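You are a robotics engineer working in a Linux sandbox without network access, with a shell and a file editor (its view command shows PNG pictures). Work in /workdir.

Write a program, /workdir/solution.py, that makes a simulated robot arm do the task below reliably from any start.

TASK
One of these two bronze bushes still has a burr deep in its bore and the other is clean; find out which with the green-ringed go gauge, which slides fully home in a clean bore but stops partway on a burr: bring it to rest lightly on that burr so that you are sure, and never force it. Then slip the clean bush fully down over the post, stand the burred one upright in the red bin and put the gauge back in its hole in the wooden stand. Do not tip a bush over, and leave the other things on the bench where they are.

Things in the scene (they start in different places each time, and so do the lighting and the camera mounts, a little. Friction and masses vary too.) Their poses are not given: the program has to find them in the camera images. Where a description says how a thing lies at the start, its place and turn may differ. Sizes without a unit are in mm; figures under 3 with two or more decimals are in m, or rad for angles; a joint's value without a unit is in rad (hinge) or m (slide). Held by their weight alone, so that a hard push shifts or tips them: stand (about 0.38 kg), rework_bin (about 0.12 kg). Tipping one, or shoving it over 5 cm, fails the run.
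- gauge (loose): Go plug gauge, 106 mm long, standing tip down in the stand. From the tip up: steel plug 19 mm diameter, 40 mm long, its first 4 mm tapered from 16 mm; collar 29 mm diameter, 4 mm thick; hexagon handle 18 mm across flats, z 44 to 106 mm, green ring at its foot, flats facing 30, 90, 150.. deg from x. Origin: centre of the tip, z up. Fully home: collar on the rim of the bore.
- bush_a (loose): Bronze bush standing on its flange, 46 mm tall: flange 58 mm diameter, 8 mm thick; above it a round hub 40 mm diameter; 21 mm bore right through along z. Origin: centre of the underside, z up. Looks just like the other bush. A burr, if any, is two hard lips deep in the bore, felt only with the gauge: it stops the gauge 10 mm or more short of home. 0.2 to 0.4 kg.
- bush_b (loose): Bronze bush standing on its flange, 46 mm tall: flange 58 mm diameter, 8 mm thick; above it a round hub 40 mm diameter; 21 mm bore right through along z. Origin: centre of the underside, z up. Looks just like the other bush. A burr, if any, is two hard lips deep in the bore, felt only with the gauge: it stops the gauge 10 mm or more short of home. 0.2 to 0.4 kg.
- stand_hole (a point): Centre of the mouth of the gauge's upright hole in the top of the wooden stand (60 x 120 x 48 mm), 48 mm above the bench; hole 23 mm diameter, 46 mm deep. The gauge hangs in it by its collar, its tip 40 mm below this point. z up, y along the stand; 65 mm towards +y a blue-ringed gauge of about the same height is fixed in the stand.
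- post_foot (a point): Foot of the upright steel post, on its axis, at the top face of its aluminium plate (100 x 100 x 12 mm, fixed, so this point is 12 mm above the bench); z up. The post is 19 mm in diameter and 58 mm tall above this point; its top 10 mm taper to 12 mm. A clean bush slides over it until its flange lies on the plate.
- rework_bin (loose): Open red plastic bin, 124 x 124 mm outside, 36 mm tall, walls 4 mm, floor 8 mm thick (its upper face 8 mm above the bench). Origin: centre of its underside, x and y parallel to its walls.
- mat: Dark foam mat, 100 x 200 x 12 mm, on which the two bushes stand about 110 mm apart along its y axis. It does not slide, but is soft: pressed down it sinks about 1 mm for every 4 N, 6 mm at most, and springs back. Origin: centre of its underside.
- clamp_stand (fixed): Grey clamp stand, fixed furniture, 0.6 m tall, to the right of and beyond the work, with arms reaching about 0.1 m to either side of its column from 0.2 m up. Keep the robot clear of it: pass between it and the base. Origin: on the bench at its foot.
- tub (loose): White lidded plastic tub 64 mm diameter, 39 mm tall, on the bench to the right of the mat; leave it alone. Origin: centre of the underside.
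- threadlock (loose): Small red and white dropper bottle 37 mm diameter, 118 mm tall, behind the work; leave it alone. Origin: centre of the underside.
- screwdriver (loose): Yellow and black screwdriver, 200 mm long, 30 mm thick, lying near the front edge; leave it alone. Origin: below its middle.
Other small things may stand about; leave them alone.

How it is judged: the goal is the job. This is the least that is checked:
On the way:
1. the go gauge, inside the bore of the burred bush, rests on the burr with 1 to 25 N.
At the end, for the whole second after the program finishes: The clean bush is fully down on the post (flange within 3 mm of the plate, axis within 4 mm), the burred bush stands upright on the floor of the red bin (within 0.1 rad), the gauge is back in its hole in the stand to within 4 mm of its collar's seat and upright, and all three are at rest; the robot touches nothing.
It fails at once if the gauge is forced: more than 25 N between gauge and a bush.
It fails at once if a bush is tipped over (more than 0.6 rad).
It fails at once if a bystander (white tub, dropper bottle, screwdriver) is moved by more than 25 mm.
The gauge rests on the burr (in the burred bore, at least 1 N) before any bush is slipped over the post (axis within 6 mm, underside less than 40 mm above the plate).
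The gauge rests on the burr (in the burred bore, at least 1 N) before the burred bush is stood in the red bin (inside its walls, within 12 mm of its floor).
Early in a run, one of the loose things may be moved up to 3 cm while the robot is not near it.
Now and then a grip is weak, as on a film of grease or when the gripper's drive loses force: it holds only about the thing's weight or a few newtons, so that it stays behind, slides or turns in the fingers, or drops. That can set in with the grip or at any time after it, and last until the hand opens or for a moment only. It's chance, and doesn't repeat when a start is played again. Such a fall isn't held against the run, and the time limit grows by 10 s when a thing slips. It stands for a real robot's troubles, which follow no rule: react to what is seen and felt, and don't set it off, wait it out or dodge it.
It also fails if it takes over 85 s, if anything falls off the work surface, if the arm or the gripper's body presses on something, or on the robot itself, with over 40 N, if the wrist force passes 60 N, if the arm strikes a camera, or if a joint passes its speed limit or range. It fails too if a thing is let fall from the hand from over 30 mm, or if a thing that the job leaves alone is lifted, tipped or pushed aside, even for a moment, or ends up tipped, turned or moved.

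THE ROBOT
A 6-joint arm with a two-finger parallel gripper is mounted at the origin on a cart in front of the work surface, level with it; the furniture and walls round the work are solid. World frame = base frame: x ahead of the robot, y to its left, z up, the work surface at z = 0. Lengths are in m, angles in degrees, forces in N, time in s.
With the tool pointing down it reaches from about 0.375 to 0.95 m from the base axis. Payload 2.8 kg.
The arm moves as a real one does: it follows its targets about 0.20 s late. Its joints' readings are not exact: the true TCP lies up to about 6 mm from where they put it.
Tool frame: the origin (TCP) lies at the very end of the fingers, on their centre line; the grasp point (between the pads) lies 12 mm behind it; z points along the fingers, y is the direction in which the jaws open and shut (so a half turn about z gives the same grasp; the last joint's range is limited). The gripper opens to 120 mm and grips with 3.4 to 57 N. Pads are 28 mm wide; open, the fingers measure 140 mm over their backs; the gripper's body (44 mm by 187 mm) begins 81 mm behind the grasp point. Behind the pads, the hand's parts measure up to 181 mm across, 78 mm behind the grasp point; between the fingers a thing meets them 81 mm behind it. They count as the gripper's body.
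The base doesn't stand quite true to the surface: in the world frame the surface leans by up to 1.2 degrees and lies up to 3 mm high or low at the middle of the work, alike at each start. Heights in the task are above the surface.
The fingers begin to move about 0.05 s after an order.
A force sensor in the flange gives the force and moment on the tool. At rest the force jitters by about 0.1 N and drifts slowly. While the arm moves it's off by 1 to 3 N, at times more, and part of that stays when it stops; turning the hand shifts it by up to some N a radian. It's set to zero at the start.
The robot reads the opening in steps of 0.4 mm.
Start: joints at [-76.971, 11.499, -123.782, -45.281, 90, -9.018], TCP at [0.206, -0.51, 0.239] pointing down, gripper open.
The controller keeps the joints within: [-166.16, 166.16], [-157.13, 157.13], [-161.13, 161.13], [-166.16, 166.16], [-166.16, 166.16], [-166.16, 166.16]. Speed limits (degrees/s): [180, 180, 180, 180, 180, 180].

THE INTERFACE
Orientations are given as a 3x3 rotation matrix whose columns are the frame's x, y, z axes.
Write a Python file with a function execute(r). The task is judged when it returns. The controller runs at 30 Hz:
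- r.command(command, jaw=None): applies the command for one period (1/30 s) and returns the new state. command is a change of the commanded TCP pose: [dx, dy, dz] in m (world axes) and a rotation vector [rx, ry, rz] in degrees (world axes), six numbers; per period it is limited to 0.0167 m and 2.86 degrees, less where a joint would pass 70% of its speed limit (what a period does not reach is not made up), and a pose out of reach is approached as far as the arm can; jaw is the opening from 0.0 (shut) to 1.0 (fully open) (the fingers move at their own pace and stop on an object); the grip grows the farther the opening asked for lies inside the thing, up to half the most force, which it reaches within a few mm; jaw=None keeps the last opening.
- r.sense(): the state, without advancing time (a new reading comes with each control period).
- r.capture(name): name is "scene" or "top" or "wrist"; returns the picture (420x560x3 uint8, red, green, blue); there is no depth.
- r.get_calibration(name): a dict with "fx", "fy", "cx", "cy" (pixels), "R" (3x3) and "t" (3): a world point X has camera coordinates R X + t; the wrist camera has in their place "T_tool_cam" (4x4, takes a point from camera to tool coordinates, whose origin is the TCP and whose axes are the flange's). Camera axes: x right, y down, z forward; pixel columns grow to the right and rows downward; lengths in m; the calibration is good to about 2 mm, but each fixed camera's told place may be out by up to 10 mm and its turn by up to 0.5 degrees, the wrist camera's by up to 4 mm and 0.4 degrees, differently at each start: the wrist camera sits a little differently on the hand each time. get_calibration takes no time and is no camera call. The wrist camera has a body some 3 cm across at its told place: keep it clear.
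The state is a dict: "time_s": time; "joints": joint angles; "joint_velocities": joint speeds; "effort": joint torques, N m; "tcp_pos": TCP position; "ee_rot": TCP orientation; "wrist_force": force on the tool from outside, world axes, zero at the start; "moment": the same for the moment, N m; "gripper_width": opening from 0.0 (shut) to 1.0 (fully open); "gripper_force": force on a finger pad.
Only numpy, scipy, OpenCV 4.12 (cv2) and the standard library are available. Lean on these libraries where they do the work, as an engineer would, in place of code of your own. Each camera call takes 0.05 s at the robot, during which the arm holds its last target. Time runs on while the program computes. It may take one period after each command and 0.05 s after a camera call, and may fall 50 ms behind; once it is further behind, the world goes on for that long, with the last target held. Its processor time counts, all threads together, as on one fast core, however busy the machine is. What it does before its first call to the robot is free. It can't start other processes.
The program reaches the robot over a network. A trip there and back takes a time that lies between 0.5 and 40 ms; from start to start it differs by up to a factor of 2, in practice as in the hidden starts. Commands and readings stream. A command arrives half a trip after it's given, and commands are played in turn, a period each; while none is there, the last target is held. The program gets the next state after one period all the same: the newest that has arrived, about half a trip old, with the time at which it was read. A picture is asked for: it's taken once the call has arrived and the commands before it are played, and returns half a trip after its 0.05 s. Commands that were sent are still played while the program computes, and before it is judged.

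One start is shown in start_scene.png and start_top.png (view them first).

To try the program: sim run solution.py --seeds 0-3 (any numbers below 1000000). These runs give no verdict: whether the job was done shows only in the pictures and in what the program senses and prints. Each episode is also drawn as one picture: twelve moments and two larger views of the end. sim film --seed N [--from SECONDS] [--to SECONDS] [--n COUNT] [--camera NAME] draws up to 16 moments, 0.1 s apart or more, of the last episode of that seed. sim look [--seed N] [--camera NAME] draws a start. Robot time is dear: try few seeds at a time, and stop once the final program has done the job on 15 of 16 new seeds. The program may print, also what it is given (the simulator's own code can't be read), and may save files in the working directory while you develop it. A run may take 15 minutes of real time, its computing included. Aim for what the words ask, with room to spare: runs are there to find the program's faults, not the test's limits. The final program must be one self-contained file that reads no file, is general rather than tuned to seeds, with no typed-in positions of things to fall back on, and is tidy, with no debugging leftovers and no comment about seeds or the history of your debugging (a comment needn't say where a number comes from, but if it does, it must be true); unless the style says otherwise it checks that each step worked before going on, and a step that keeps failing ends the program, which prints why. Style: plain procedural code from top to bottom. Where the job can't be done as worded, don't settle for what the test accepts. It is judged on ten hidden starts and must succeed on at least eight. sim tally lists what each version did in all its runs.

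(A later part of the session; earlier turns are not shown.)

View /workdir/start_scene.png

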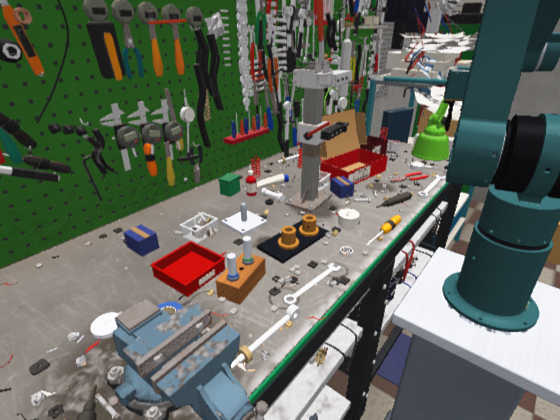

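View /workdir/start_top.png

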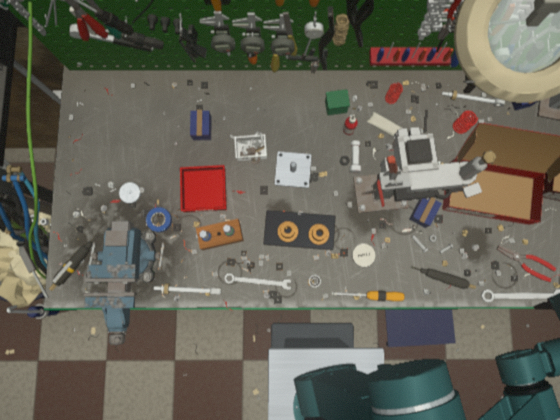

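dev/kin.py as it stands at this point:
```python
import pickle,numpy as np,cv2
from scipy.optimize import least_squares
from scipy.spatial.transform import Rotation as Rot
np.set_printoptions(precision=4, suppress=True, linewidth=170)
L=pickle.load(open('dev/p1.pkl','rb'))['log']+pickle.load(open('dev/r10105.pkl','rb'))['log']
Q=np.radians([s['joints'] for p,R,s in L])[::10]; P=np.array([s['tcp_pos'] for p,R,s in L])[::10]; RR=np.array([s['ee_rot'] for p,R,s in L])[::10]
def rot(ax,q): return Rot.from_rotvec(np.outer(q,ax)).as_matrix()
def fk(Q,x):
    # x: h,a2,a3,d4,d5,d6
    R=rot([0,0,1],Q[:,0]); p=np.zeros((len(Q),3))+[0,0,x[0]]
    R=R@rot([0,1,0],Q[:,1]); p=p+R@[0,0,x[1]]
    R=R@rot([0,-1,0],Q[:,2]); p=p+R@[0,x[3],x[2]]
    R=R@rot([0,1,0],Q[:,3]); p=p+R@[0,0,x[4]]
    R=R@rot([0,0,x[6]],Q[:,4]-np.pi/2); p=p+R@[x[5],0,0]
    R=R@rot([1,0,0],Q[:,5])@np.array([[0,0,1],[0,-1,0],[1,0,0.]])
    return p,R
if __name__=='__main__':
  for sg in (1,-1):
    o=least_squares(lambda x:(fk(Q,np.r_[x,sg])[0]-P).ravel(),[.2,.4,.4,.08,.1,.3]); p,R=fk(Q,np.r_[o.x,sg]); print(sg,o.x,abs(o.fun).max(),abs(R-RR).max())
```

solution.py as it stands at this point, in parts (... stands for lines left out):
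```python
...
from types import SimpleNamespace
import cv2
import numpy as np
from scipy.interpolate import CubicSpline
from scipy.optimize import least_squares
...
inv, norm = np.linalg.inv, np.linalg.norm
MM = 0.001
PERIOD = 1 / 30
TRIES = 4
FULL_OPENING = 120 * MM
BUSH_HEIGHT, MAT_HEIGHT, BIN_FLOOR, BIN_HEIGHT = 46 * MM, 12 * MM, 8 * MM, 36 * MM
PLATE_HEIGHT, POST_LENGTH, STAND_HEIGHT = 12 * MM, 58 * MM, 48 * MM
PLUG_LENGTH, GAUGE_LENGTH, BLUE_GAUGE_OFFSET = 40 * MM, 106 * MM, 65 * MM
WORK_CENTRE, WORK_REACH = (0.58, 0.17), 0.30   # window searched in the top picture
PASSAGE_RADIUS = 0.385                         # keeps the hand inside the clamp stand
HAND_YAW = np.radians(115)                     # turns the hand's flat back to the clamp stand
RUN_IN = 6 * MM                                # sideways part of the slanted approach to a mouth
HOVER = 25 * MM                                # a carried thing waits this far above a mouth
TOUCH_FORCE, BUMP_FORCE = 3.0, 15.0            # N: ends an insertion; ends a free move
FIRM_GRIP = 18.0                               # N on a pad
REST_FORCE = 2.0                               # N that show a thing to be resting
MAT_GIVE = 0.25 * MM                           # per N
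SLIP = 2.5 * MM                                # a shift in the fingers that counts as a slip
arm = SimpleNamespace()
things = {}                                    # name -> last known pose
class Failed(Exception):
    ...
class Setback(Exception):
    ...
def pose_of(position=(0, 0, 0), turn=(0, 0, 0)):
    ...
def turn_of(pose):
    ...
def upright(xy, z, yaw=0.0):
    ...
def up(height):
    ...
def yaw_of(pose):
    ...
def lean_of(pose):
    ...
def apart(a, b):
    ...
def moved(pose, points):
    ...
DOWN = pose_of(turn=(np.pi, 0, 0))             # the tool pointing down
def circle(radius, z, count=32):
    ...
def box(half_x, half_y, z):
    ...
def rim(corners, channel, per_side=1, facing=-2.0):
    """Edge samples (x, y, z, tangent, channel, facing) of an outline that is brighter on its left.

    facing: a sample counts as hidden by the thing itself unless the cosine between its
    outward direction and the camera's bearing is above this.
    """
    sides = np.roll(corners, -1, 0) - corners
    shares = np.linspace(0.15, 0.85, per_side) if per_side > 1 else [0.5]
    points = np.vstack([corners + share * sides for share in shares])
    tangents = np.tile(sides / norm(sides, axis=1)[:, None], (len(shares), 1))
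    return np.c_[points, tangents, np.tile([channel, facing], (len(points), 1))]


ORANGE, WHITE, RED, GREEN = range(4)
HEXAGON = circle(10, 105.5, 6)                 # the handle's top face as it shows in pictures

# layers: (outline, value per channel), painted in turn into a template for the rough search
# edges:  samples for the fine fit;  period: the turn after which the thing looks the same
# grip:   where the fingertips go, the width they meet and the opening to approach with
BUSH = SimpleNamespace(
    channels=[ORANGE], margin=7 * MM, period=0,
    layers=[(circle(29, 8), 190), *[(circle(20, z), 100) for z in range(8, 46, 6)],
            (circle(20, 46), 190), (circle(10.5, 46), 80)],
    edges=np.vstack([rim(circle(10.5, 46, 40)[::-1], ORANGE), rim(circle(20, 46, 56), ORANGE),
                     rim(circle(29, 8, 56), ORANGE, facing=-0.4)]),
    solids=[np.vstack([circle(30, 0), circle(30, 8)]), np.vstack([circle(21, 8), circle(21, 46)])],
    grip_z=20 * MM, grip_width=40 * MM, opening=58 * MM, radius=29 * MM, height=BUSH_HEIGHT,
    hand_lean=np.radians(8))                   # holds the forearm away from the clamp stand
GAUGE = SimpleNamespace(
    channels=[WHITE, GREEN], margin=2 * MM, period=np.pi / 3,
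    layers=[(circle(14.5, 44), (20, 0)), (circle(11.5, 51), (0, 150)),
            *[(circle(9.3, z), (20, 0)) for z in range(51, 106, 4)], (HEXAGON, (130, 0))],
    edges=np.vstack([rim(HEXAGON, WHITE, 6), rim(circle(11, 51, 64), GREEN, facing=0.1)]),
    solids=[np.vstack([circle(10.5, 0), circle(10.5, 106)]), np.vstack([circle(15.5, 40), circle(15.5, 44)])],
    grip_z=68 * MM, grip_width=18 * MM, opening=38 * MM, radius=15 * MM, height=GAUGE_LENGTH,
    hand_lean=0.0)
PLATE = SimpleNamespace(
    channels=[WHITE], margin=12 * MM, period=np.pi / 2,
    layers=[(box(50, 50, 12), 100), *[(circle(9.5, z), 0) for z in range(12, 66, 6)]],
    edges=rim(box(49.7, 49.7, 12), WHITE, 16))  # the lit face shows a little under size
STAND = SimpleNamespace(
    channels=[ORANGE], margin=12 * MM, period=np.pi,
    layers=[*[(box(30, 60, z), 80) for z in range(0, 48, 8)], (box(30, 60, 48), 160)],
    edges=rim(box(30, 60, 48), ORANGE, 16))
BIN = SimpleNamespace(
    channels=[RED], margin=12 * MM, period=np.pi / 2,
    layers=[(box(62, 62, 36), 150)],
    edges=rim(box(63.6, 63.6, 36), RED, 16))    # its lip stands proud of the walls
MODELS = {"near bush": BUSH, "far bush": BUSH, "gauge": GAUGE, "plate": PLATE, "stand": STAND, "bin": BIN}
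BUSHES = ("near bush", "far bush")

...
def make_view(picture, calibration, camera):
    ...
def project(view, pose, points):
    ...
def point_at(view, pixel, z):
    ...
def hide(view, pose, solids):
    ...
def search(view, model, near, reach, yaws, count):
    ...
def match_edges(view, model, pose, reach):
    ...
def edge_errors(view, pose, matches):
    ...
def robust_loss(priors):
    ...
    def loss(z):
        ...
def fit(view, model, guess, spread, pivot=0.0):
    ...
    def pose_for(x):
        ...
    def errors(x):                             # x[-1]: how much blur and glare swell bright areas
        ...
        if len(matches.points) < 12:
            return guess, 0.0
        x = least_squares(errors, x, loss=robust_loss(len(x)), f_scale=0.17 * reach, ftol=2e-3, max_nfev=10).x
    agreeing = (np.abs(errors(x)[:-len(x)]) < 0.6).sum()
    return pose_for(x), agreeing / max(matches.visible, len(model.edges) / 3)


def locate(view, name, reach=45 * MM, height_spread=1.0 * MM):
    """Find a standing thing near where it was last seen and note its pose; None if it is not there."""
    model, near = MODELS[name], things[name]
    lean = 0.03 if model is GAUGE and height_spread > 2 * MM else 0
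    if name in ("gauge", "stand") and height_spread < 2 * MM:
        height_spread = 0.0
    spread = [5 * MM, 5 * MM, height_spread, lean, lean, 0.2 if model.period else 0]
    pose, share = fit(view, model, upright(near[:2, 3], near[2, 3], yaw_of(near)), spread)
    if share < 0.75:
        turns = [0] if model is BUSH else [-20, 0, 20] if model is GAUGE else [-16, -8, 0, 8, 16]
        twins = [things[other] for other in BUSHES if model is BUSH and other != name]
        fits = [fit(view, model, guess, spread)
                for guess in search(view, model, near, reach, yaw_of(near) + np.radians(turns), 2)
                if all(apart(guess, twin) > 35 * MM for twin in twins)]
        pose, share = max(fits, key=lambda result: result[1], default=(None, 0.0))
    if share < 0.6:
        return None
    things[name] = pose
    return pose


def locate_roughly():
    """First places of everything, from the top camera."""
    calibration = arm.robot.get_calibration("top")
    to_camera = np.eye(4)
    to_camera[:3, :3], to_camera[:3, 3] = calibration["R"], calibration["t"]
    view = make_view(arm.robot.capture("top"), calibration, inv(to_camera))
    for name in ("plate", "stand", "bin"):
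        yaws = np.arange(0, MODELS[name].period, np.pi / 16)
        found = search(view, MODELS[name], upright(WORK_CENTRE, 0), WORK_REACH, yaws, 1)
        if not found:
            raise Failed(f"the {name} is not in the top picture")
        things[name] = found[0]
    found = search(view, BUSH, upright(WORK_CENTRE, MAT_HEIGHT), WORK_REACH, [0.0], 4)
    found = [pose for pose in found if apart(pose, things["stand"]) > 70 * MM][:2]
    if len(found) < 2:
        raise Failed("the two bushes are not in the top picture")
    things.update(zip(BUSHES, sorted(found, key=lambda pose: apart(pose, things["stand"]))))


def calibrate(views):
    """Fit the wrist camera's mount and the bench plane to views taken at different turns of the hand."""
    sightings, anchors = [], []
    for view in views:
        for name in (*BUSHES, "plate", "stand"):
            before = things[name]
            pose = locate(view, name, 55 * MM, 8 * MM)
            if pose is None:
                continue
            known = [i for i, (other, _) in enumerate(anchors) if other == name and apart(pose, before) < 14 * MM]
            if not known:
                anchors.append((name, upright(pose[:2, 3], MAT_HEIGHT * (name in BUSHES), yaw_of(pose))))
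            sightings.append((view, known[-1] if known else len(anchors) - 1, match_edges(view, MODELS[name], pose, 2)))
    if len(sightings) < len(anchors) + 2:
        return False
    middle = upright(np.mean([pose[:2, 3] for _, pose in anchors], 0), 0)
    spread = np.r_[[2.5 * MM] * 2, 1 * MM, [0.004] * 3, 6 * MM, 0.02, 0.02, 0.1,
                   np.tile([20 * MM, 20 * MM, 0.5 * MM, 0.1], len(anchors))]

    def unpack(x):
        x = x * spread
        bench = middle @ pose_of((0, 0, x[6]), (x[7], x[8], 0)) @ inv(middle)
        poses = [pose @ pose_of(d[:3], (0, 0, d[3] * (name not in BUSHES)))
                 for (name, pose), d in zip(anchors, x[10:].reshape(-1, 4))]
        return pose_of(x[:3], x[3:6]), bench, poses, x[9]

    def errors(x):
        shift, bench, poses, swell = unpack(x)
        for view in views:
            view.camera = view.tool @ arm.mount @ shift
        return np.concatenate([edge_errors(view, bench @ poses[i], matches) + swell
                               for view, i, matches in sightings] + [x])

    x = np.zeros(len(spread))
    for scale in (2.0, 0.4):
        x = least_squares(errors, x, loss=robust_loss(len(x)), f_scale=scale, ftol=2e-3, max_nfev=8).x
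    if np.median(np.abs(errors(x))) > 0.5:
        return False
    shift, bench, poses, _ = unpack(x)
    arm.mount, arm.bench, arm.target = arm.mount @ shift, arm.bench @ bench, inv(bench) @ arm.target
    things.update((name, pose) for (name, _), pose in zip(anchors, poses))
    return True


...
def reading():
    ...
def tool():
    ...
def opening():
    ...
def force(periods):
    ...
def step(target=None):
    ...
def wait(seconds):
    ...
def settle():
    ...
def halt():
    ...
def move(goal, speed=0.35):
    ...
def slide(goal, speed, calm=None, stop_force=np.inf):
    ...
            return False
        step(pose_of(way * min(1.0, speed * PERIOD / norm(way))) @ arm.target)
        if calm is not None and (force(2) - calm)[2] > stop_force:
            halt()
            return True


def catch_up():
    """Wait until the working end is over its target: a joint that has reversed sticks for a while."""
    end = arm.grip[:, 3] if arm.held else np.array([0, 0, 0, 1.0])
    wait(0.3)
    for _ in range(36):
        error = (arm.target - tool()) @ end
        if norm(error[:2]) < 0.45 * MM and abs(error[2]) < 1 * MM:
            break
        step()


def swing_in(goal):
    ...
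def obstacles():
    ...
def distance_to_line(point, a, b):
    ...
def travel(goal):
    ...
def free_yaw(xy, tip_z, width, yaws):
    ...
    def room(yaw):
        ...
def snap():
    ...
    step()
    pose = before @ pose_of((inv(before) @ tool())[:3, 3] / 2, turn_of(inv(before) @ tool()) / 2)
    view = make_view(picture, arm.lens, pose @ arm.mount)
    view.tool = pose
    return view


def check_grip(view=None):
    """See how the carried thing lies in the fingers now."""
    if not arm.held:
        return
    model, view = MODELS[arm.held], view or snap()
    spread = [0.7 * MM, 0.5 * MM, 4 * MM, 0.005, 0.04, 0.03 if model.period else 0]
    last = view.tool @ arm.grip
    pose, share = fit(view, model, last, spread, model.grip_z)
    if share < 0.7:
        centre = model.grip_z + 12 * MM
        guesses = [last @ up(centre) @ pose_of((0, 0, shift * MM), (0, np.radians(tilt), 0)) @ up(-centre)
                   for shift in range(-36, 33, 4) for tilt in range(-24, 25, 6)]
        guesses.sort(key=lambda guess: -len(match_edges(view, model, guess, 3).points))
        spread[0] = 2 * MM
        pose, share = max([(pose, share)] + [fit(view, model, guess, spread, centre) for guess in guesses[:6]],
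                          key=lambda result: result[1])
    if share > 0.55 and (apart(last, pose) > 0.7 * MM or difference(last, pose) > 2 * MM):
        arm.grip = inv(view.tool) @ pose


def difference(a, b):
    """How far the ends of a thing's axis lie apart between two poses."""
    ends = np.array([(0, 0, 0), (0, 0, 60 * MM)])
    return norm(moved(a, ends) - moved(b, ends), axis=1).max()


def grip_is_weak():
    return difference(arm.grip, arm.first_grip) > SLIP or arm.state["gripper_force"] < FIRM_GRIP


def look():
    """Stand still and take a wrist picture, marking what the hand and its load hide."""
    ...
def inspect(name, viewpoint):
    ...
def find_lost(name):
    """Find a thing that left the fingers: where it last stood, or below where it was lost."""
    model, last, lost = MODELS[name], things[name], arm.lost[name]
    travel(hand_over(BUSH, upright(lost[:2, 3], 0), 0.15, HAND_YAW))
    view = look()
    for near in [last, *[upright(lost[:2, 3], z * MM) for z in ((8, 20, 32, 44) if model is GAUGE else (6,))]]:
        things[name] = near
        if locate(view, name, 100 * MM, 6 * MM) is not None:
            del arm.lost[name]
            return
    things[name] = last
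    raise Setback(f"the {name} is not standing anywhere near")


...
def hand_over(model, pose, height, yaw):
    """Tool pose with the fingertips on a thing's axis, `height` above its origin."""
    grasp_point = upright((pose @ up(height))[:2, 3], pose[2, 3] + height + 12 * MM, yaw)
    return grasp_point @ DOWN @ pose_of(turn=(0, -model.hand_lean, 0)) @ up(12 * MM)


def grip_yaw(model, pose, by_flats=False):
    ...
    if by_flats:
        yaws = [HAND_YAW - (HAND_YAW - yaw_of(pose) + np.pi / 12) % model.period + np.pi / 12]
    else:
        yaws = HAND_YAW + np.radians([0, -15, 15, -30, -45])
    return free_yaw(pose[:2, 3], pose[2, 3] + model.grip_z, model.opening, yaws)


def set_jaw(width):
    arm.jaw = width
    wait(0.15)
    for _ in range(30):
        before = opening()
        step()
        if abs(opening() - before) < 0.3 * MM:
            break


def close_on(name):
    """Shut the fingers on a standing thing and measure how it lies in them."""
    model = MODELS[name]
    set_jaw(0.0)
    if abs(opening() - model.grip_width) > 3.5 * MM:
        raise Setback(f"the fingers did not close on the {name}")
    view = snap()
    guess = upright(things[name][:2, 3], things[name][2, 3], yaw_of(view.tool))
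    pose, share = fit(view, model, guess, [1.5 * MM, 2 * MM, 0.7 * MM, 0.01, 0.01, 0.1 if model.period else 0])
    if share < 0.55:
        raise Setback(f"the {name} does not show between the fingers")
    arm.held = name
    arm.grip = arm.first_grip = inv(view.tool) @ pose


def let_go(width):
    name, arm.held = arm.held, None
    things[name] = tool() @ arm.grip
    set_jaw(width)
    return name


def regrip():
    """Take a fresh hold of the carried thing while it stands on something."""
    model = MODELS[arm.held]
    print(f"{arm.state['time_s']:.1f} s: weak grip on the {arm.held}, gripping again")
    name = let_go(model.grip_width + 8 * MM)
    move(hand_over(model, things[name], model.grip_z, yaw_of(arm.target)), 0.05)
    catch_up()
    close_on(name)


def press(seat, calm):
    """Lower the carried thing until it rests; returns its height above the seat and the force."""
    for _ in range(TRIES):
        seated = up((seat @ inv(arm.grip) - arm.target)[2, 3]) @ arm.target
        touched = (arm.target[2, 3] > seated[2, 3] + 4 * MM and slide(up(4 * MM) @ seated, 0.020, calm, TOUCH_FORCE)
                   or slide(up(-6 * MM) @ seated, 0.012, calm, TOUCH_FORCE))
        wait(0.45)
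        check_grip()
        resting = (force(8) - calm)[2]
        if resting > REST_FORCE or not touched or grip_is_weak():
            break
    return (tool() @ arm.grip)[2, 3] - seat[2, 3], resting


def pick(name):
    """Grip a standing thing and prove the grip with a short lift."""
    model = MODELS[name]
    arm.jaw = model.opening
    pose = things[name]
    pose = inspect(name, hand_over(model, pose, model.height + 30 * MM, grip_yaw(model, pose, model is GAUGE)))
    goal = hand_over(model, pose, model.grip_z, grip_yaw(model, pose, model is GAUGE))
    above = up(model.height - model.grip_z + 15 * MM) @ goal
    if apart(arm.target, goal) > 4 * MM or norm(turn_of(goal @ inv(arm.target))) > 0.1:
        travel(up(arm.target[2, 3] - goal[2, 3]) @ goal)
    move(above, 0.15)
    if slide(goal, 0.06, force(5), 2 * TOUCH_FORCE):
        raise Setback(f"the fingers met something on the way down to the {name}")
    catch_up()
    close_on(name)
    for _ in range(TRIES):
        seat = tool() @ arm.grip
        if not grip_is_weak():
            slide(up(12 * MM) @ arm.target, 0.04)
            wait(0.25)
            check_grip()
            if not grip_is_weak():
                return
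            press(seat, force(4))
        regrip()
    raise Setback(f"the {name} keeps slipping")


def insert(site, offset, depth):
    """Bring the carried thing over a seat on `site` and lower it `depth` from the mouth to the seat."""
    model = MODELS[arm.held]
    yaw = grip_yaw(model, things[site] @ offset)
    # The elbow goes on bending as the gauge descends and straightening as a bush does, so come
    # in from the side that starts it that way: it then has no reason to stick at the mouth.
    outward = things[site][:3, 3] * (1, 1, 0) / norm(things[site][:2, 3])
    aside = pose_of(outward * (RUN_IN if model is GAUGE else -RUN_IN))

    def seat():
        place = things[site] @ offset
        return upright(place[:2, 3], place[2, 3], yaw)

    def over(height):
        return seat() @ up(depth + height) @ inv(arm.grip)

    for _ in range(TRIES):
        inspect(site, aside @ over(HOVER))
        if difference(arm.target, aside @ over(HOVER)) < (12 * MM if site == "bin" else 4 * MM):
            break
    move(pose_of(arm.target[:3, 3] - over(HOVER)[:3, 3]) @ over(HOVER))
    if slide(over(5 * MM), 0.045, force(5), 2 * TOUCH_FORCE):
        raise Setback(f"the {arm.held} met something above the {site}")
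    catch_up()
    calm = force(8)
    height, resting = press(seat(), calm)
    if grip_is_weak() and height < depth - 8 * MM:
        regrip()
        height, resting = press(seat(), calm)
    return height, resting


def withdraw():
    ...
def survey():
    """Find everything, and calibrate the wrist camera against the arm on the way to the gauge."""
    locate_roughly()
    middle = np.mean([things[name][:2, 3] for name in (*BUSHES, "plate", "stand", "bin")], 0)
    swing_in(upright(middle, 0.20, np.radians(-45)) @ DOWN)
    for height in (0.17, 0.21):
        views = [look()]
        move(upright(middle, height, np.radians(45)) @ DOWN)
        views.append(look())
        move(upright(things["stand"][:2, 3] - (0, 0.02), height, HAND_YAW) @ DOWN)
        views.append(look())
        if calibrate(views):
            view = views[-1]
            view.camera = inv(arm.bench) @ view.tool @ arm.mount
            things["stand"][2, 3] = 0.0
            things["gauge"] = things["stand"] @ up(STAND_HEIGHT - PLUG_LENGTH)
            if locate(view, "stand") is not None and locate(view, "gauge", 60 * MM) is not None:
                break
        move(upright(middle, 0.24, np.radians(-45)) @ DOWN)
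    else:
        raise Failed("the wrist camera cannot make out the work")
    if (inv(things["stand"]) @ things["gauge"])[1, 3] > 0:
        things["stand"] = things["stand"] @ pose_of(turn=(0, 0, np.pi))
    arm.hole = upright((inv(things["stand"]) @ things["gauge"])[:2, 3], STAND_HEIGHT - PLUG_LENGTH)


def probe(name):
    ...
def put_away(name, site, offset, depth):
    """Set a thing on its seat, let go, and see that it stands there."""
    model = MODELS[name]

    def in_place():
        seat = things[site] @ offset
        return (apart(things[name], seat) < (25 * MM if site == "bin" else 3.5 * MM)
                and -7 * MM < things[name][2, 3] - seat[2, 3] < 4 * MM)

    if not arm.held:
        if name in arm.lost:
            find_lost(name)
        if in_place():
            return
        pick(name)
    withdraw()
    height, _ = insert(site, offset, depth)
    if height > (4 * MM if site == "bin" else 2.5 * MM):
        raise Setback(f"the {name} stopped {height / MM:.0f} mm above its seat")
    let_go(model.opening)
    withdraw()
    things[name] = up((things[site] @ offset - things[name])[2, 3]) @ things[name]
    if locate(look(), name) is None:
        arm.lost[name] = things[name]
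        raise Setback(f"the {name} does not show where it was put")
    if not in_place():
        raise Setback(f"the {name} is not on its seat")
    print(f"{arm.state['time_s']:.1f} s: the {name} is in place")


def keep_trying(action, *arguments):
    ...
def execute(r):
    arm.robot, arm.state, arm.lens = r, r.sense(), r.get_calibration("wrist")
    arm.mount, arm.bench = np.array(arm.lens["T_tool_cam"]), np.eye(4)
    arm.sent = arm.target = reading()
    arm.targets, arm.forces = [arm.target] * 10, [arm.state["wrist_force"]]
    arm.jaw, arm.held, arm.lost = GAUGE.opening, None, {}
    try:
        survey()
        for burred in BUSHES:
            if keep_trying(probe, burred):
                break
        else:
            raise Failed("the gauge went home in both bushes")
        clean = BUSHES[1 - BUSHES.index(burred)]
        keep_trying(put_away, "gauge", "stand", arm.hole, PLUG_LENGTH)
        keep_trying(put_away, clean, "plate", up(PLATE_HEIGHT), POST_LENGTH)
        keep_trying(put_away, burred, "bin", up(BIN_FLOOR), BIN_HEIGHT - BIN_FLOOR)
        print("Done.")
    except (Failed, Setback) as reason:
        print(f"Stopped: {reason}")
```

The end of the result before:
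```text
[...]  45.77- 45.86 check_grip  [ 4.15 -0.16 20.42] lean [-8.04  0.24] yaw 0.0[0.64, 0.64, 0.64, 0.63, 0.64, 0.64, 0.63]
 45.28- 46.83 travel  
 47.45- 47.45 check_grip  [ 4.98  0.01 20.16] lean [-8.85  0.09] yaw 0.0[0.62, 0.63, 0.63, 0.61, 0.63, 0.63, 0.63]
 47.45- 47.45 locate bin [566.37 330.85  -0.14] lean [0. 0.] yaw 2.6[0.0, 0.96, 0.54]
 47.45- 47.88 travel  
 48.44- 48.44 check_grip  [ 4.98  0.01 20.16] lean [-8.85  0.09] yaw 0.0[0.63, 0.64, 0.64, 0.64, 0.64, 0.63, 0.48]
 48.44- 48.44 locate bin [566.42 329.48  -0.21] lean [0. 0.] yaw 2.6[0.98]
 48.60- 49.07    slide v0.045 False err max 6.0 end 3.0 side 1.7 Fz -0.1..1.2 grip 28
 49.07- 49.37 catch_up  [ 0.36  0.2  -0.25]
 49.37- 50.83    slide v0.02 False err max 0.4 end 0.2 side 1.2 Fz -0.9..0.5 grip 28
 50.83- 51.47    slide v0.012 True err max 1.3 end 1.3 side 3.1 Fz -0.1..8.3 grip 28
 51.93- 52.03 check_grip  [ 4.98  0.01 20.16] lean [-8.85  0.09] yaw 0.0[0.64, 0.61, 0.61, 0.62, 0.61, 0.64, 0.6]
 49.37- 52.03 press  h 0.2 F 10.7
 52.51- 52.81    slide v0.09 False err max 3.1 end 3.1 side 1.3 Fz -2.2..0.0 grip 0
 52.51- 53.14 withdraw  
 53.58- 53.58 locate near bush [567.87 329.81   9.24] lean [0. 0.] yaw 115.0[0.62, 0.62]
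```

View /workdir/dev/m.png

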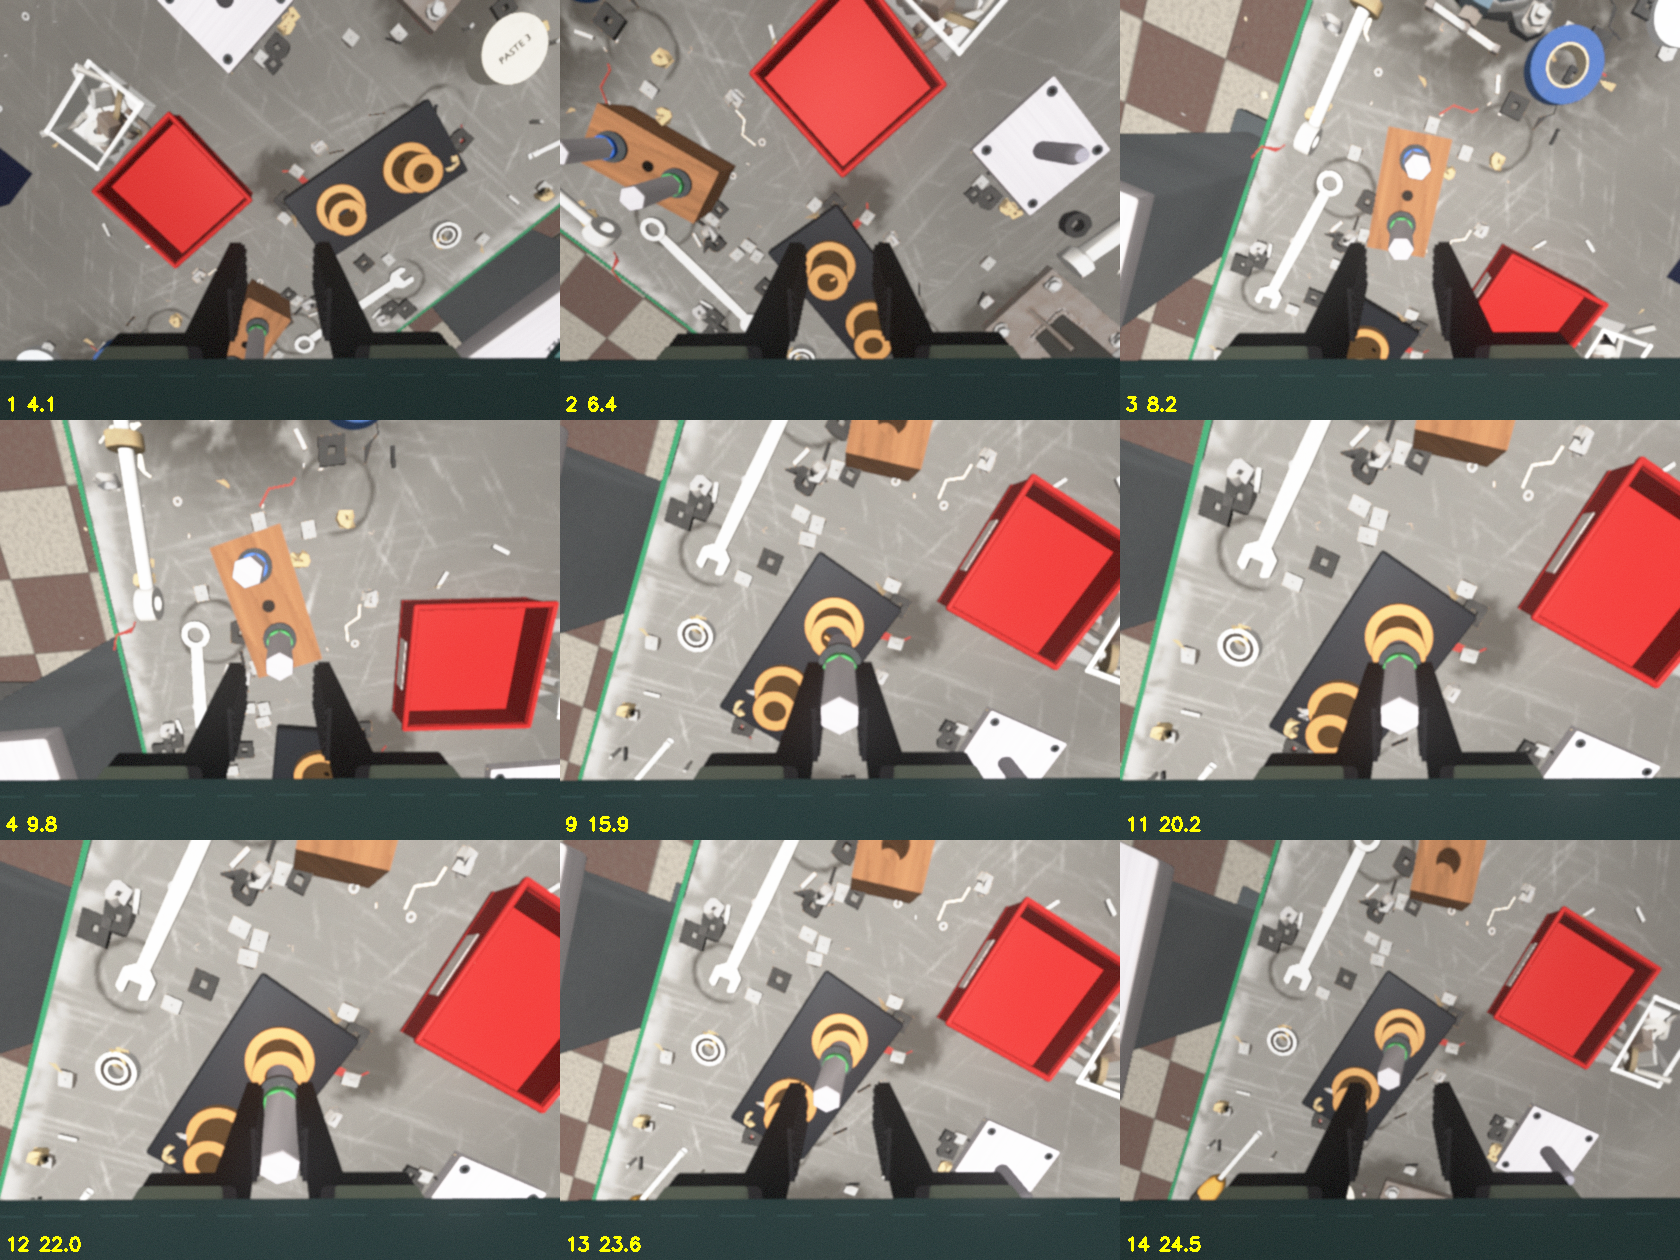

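```bash
cd /workdir; cp dev/r5450.pkl dev/s23.pkl; cat > dev/ov.py <<'E'
import sys,pickle,time; sys.path.insert(0,'/workdir')
from solution import *
import solution as S
np.set_printoptions(precision=2, suppress=True, linewidth=160)
def load(f):
    global d; d=pickle.load(open(f,'rb')); return d
def VV(i):
    sh=d['shots'][i]; s=sh[3]; x=sh[4]; T=np.eye(4); T[:3,:3]=s['ee_rot']; T[:3,3]=s['tcp_pos']; T=inv(x['bench'])@T
    v=make_view(sh[2],d['cal']['wrist'],T@x['mount']); v.tool=T; v.im=sh[2]; things.clear(); things.update(x['things']); arm.held=x['held']; arm.grip=x['grip']; arm.state=s; return v
def at(t): return int(np.argmin([abs(s[3]['time_s']-t) for s in d['shots']]))
def overlay(v,model,pose,w=65,ch=None):
    c=project(v,pose,model.edges[:,:3]); o=((c.min(0)+c.max(0))/2).round(); k=520/(2*w+1)
    src=v.im[:,:,::-1].copy() if ch is None else cv2.cvtColor(v.channels[ch].clip(0,255).astype(np.uint8),cv2.COLOR_GRAY2BGR)
    im=cv2.resize(cv2.getRectSubPix(src,(2*w+1,2*w+1),tuple(o)),(520,520),interpolation=cv2.INTER_CUBIC)
    f=lambda p:tuple(((p-o+w+.5)*k).astype(int))
    for p in c: cv2.circle(im,f(p),1,(255,0,0),-1)
    m=match_edges(v,model,pose,2); e=edge_errors(v,pose,m)
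    for p,x in zip(m.pixels,e): cv2.circle(im,f(p),2,(0,255,0) if abs(x)<.6 else (0,0,255),-1)
    return im
def show(ims):
    while len(ims)%3: ims.append(ims[0]*0)
    cv2.imwrite('dev/m.png',np.vstack([np.hstack(ims[i:i+3]) for i in range(0,len(ims),3)]))
E
cat > dev/t5.py <<'E'
exec(open('dev/ov.py').read()); load('dev/s23.pkl'); ims=[]
for ch in (None,0):
  for t in (43.0,45.2,39.9):
    v=VV(at(t)); p=v.tool@arm.grip if arm.held else things['near bush']
    p,s=fit(v,BUSH,p,[.002,.002,.002,.005,.02,0]); print(s); ims.append(overlay(v,BUSH,p,ch=ch))
show(ims)
E
python3 dev/t5.py
```

View /workdir/dev/m.png

```text
0.6793893129770993
0.6439393939393939
0.6060606060606061
0.6793893129770993
0.6439393939393939
0.6060606060606061
```

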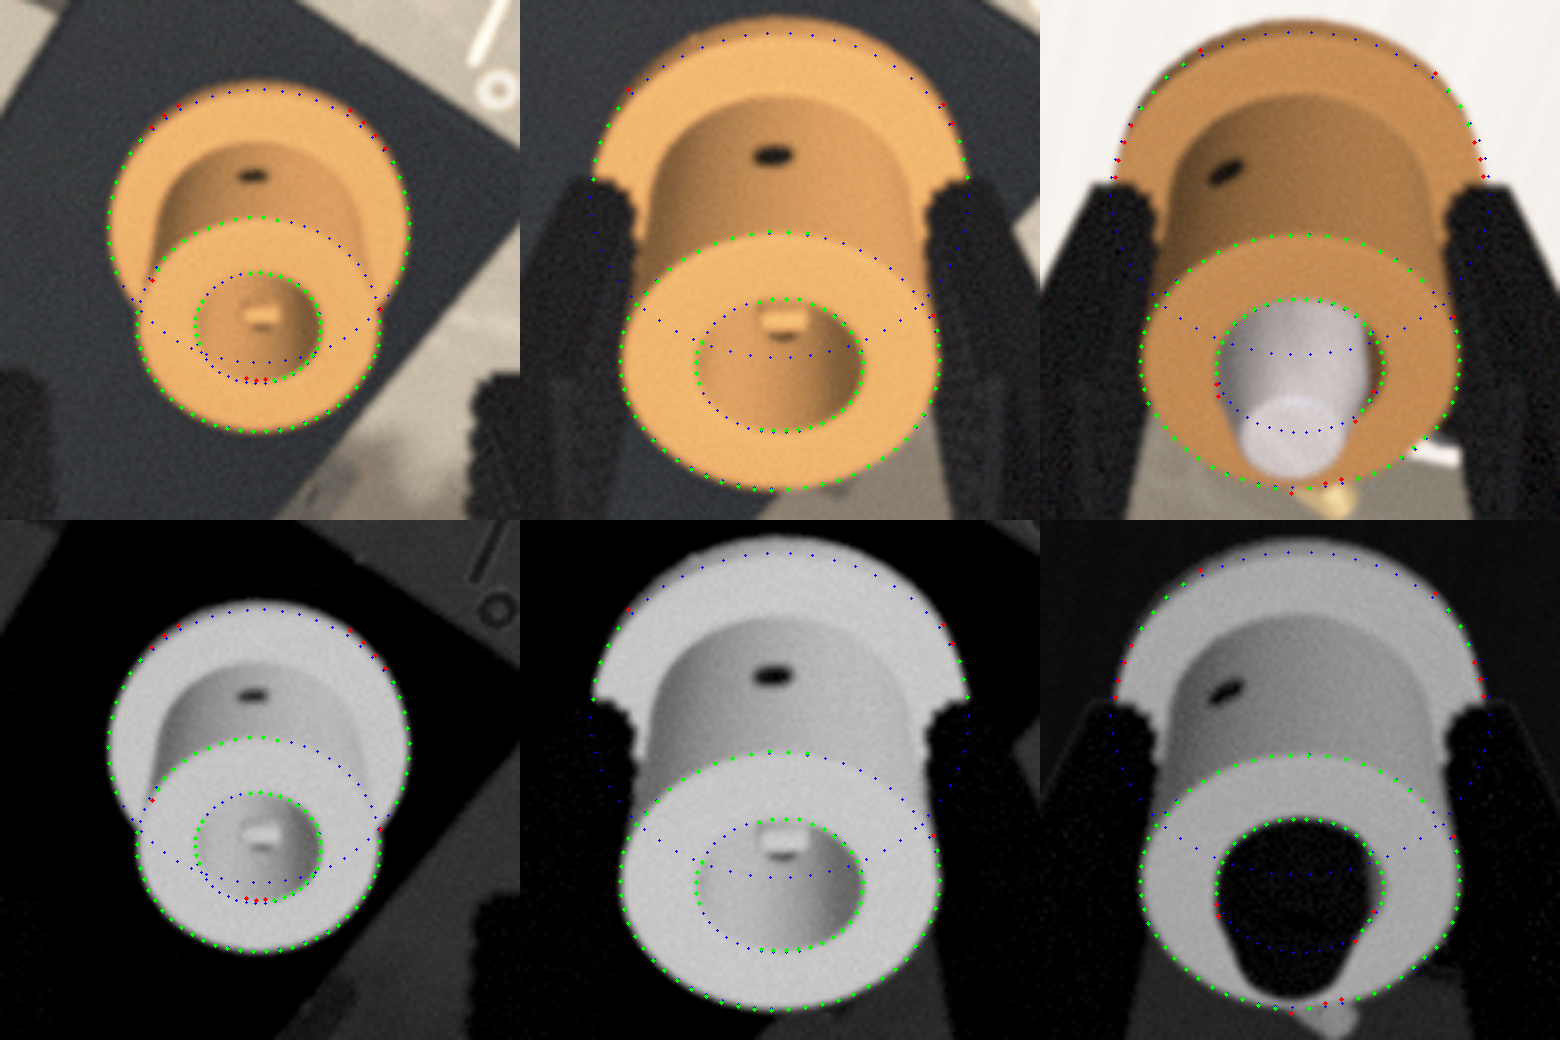

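```bash
cd /workdir; python3 - <<'E'
exec(open('/workdir/dev/ed.py').read())
rep("rim(circle(29, 8, 56), ORANGE, facing=-0.4)]),","rim(circle(29, 8, 56), ORANGE, facing=-0.3), rim(circle(29, 0, 56), ORANGE, facing=0.3)]),")
rep("channels=[ORANGE], margin=7 * MM, period=0,","channels=[ORANGE], margin=7 * MM, period=0, enough=0.4,")
rep("period=np.pi / 3,","period=np.pi / 3, enough=0.62,")
rep("period=np.pi / 2,","period=np.pi / 2, enough=0.6,")
rep("period=np.pi,","period=np.pi, enough=0.6,")
rep("# edges:  samples for the fine fit;  period: the turn after which the thing looks the same","# edges:  samples for the fine fit;  enough: the share of them that must agree\n# period: the turn after which the thing looks the same")
cut("def locate(view","def locate_roughly",'''def fit_best(view, model, guesses, spread, pivot):
    """Fit from the most promising of many guesses; returns the best pose and its share."""
    guesses = sorted(guesses, key=lambda guess: -len(match_edges(view, model, guess, 3).points))
    return max((fit(view, model, guess, spread, pivot) for guess in guesses[:6]),
               key=lambda result: result[1], default=(None, 0.0))


def fit_standing(view, name, reach, height_spread):
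    model, near = MODELS[name], things[name]
    spread = [5 * MM, 5 * MM, 0 if name in ("gauge", "stand") and arm.calibrated else height_spread,
              0, 0, 0.2 if model.period else 0]
    pose, share = fit(view, model, upright(near[:2, 3], near[2, 3], yaw_of(near)), spread)
    if share > model.enough + 0.15:
        return pose, share
    turns = [0] if model is BUSH else [-20, 0, 20] if model is GAUGE else [-16, -8, 0, 8, 16]
    twins = [things[other] for other in BUSHES if model is BUSH and other != name]
    guesses = [guess for guess in search(view, model, near, reach, yaw_of(near) + np.radians(turns), 2)
               if all(apart(guess, twin) > 35 * MM for twin in twins)]
    return fit_best(view, model, guesses, spread, 0.0)


def fit_gauge_in_bore(view, bush):
    """The gauge left standing in a bush; on a burr it leans."""
    leans, pivot = np.radians(range(-9, 10, 3)), 12 * MM
    guesses = [things[bush] @ pose_of((0, 0, z * MM + pivot), (x, y, 0)) @ up(-pivot)
               for z in (6, 15, 24, 33) for x in leans for y in leans]
    spread = [1 * MM, 1 * MM, 4 * MM, 0.05, 0.05, 0.5]
    pose, _ = fit_best(view, GAUGE, guesses, spread, pivot)
    return fit_best(view, GAUGE, [pose @ upright((0, 0), 0, yaw) for yaw in np.radians([-20, 0, 20])], spread, pivot)


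def locate(view, name, reach=45 * MM, height_spread=1.0 * MM):
    """Find a thing near where it was last seen and note its pose; None if it is not there."""
    hosts = [bush for bush in BUSHES if name == "gauge" and apart(things[bush], things[name]) < 30 * MM]
    pose, share = fit_gauge_in_bore(view, hosts[0]) if hosts else fit_standing(view, name, reach, height_spread)
    if share < MODELS[name].enough:
        return None
    things[name] = pose
    return pose


''')
rep('for name in (*BUSHES, "plate", "stand"):\n            before','for name in (*BUSHES, "plate", "stand", "bin"):\n            before')
rep("    things.update((name, pose) for (name, _), pose in zip(anchors, poses))\n","""    things.update((name, pose) for (name, _), pose in zip(anchors, poses))
    things["stand"][2, 3], arm.calibrated = 0.0, True
""")
rep('''            things["stand"][2, 3] = 0.0\n''','')
rep("arm.jaw, arm.held, arm.lost = GAUGE.opening, None, {}","arm.jaw, arm.held, arm.lost, arm.calibrated = GAUGE.opening, None, {}, False")
cut("def check_grip","def difference",'''def see_in_hand(view, name, guess, spread):
    """Pose of a thing between the fingers, where it may have slid or turned."""
    model = MODELS[name]
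    centre = model.grip_z + 12 * MM
    pose, share = fit(view, model, guess, spread, centre)
    if share < model.enough + 0.12:
        guesses = [guess @ up(centre) @ pose_of((0, 0, shift * MM), (0, np.radians(tilt), 0)) @ up(-centre)
                   for shift in range(-36, 33, 4) for tilt in range(-24, 25, 4)]
        wide = np.maximum(spread, [2 * MM, 0, 4 * MM, 0, 0.04, 0])
        pose, share = max((pose, share), fit_best(view, model, guesses, wide, centre), key=lambda result: result[1])
    if share < model.enough:
        raise Setback(f"the {name} does not show between the fingers")
    return pose


def check_grip(view=None):
    """See how the carried thing lies in the fingers now."""
    if not arm.held:
        return
    view = view or snap()
    last = view.tool @ arm.grip
    spread = [0.7 * MM, 0.5 * MM, 4 * MM, 0.005, 0.04, 0.03 if arm.held == "gauge" else 0]
    pose = see_in_hand(view, arm.held, last, spread)
    if apart(last, pose) > 0.7 * MM or difference(last, pose) > 2 * MM:
        arm.grip = inv(view.tool) @ pose


''')
cut("def grip_is_weak","def look",'''def grip_gave_way(grip_before):
    return difference(arm.grip, grip_before) > SLIP or arm.state["gripper_force"] < FIRM_GRIP


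''')
cut("    for near in [last,","    things[name] = last\n",'''    if model is GAUGE:
        places = [things["stand"] @ arm.hole, *[things[bush] for bush in BUSHES]]
        places = [place for place in places if apart(place, lost) < 50 * MM]
    else:
        places = [last, upright(lost[:2, 3], MAT_HEIGHT / 2)]
    for place in places:
        things[name] = place
        if locate(view, name, 100 * MM, 6 * MM) is not None:
            del arm.lost[name]
            return
''')
rep('''    grasp_point = upright((pose @ up(height))[:2, 3], pose[2, 3] + height + 12 * MM, yaw)
    return grasp_point @ DOWN @''','''    grasp_point = pose @ upright((0, 0), height + 12 * MM, yaw - yaw_of(pose))
    return grasp_point @ DOWN @''')
cut("def close_on","def let_go",'''def close_on(name):
    """Shut the fingers on a standing thing, measure how it lies in them and set it upright."""
    model = MODELS[name]
    set_jaw(0.0)
    if abs(opening() - model.grip_width) > 3.5 * MM:
        raise Setback(f"the fingers did not close on the {name}")
    view = snap()
    guess = things[name] @ upright((0, 0), 0, yaw_of(view.tool) - yaw_of(things[name]))
    spread = [1.5 * MM, 2 * MM, 0.7 * MM, 0.01, 0.01, 0.1 if model.period else 0]
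    pose = see_in_hand(view, name, guess, spread)
    arm.held, arm.grip = name, inv(view.tool) @ pose
    if lean_of(pose) > np.radians(2):
        pivot = pose @ up(12 * MM)
        move(upright(pivot[:2, 3], pivot[2, 3] - 11 * MM, yaw_of(pose)) @ inv(arm.grip), 0.03)
        catch_up()


''')
rep('''    set_jaw(width)
    return name''','''    set_jaw(width)
    return name''')
rep("name = let_go(model.grip_width + 8 * MM)","name = let_go(model.grip_width + 4 * MM)")
rep('''    for _ in range(TRIES):
        seated =''','''    grip_before = arm.grip
    for _ in range(TRIES):
        seated =''')
rep("or not touched or grip_is_weak():","or not touched or grip_gave_way(grip_before):")
rep('''    above = up(model.height - model.grip_z + 15 * MM) @ goal
    if apart(arm.target, goal) > 4 * MM or norm(turn_of(goal @ inv(arm.target))) > 0.1:
        travel(up(arm.target[2, 3] - goal[2, 3]) @ goal)''','''    above = pose_of(pose[:3, 2] * (model.height - model.grip_z + 15 * MM)) @ goal
    if apart(arm.target, above) > 4 * MM or norm(turn_of(goal @ inv(arm.target))) > 0.1:
        travel(up(arm.target[2, 3] - above[2, 3]) @ above)''')
rep('''        seat = tool() @ arm.grip
        if not grip_is_weak():''','''        seat, grip_before = tool() @ arm.grip, arm.grip
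        if not grip_gave_way(grip_before):''')
rep("            if not grip_is_weak():\n                return","            if not grip_gave_way(grip_before):\n                return")
rep('''    height, resting = press(seat(), calm)
    if grip_is_weak() and height < depth - 8 * MM:
        regrip()
        height, resting = press(seat(), calm)
    return height, resting''','''    grip_before = arm.grip
    height, resting = press(seat(), calm)
    hanging_low = arm.grip[2, 3] > model.grip_z + 12 * MM
    if site in BUSHES and height < depth - 8 * MM and (grip_gave_way(grip_before) or hanging_low):
        regrip()
        height, resting = press(seat(), calm)
    return height, resting''')
rep("def catch_up():","def catch_up(tolerance=0.8 * MM):")
rep("norm(error[:2]) < 0.45 * MM","norm(error[:2]) < tolerance")
rep("    catch_up()\n    calm","    catch_up(0.45 * MM)\n    calm")
rep('''if height > (4 * MM if site == "bin" else 2.5 * MM):''','''if height > (3 * MM if site == "plate" else 6 * MM):''')
rep("upright(middle, 0.20, np.radians(-45))","upright(middle, 0.23, np.radians(-45))")
rep("for height in (0.17, 0.21):","for height in (0.18, 0.22):")
rep("upright(middle, 0.24, np","upright(middle, 0.26, np")
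rep('''    things[name] = up((things[site] @ offset - things[name])[2, 3]) @ things[name]
''','''    things[name] = upright(things[name][:2, 3], (things[site] @ offset)[2, 3], yaw_of(things[name]))
''')
save()
E
cat > dev/t6.py <<'E'
exec(open('dev/ov.py').read()); import glob
arm.calibrated=True; rng=np.random.default_rng(0)
for f in ['dev/s23.pkl','dev/s2.pkl','dev/r10105.pkl','dev/r9516.pkl']:
    load(f); tr=[]; fa=[]; zz=[]
    for i in range(5,len(d['shots'])):
        v=VV(i)
        if arm.held in BUSHES:
            p,s=fit(v,BUSH,v.tool@arm.grip,[.0007,.0005,.004,.005,.04,0],.032); tr.append(s)
            fa.append(fit(v,BUSH,v.tool@arm.grip@up(.02),[.0007,.0005,.004,.005,.04,0],.032)[1])
        for b in BUSHES:
            if arm.held!=b and apart(things[b],v.tool)<.012:
                if arm.held: hide(v,v.tool@arm.grip,GAUGE.solids)
                p,s=fit(v,BUSH,things[b],[.005,.005,.001,0,0,0]); zz.append((s,p[2,3]*1e3))
                fa.append(fit(v,BUSH,pose_of((.012,.008,0))@things[b],[.005,.005,.001,0,0,0])[1])
    print(f,np.array(tr),'\n',np.array(zz).T,'\nfalse',np.array(fa))
load('dev/s4.pkl'); ims=[]
for i in (13,14,15):
    v=VV(i); t=time.time(); p,s=fit_gauge_in_bore(v,'near bush'); print(p[:3,3]*1e3,np.degrees(p[:2,2]),np.degrees(yaw_of(p)),s,time.time()-t); ims.append(overlay(v,GAUGE,p,40))
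v=VV(12); g=things['gauge']; p=see_in_hand(v,'gauge',g,[1.5*MM,2*MM,.7*MM,.01,.01,.1]);print(p[:3,3]*1e3,np.degrees(p[:2,2]),g[:3,3]*1e3); ims.append(overlay(v,GAUGE,p,60)); show(ims)
E
python3 dev/t6.py
```

View /workdir/dev/m.png

```text
dev/s23.pkl [0.81 0.83 0.68 0.62 0.68 0.68 0.71 0.7  0.7 ] 
 [[ 0.78  0.63  0.76  0.73  0.74  0.64  0.62  0.59  0.62]
 [12.49 12.27 12.77 12.69 12.65  8.56 12.55 12.27  8.18]] 
false [0.05 0.   0.05 0.05 0.06 0.05 0.04 0.   0.04 0.05 0.05 0.   0.05 0.03 0.05 0.07 0.04 0.06]
dev/s2.pkl [0.74 0.75 0.73 0.64 0.72 0.71 0.79 0.82 0.81 0.82 0.76 0.81 0.82 0.83 0.79 0.82 0.8  0.82 0.8  0.81] 
 [[ 0.75  0.63  0.75  0.78  0.76  0.74  0.8   0.72  0.72  0.71  0.72  0.71  0.74  0.73  0.7   0.72  0.74  0.72]
 [12.58 12.34 12.74 11.59 11.55  7.82 11.94 11.59  7.7   7.94  7.12  8.07  8.17  7.06  8.06  7.95  7.04  8.09]] 
false [0.1  0.09 0.09 0.09 0.   0.12 0.12 0.12 0.12 0.04 0.06 0.   0.14 0.13 0.11 0.11 0.09 0.07 0.   0.11 0.12 0.11 0.09 0.05 0.06 0.   0.1  0.11 0.11 0.09 0.06
 0.09 0.   0.11 0.1  0.14 0.11 0.05]
dev/r10105.pkl [0.8  0.78 0.74 0.64 0.67 0.65 0.79 0.78 0.78 0.78] 
 [[ 0.72  0.55  0.7   0.66  0.63  0.62  0.8   0.78  0.65  0.7   0.64  0.81]
 [12.58 12.21 12.64 12.51 12.31 13.01 11.54 11.92  8.77 12.33 11.76  6.07]] 
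false [0.12 0.06 0.09 0.12 0.11 0.13 0.09 0.   0.12 0.17 0.07 0.12 0.08 0.11 0.07 0.14 0.15 0.11 0.13 0.15 0.15 0.07]
dev/r9516.pkl [0.77 0.79 0.74 0.65 0.78 0.78 0.7  0.74 0.76] 
 [[ 0.75  0.65  0.7   0.78  0.77  0.73  0.82  0.77  0.81]
 [12.42 11.74 12.27 10.97 11.2   8.44 11.62 11.58  6.54]] 
false [0.14 0.1  0.11 0.11 0.   0.14 0.14 0.11 0.12 0.05 0.09 0.05 0.06 0.08 0.11 0.11 0.1  0.09]
[455.01  99.53  42.56] [-2.63 -6.18] -8.490091470531729 1.0 0.1517481803894043
[455.04  99.96  42.92] [-2.56 -6.75] -7.490612870869782 1.0 0.16042518615722656
[455.2   99.59  41.98] [-2.69 -6.38] -8.314298381647232 1.0 0.1798539161682129
[455.53  98.39  43.82] [ 1.45 -3.59] [455.94  97.6   34.23]
```

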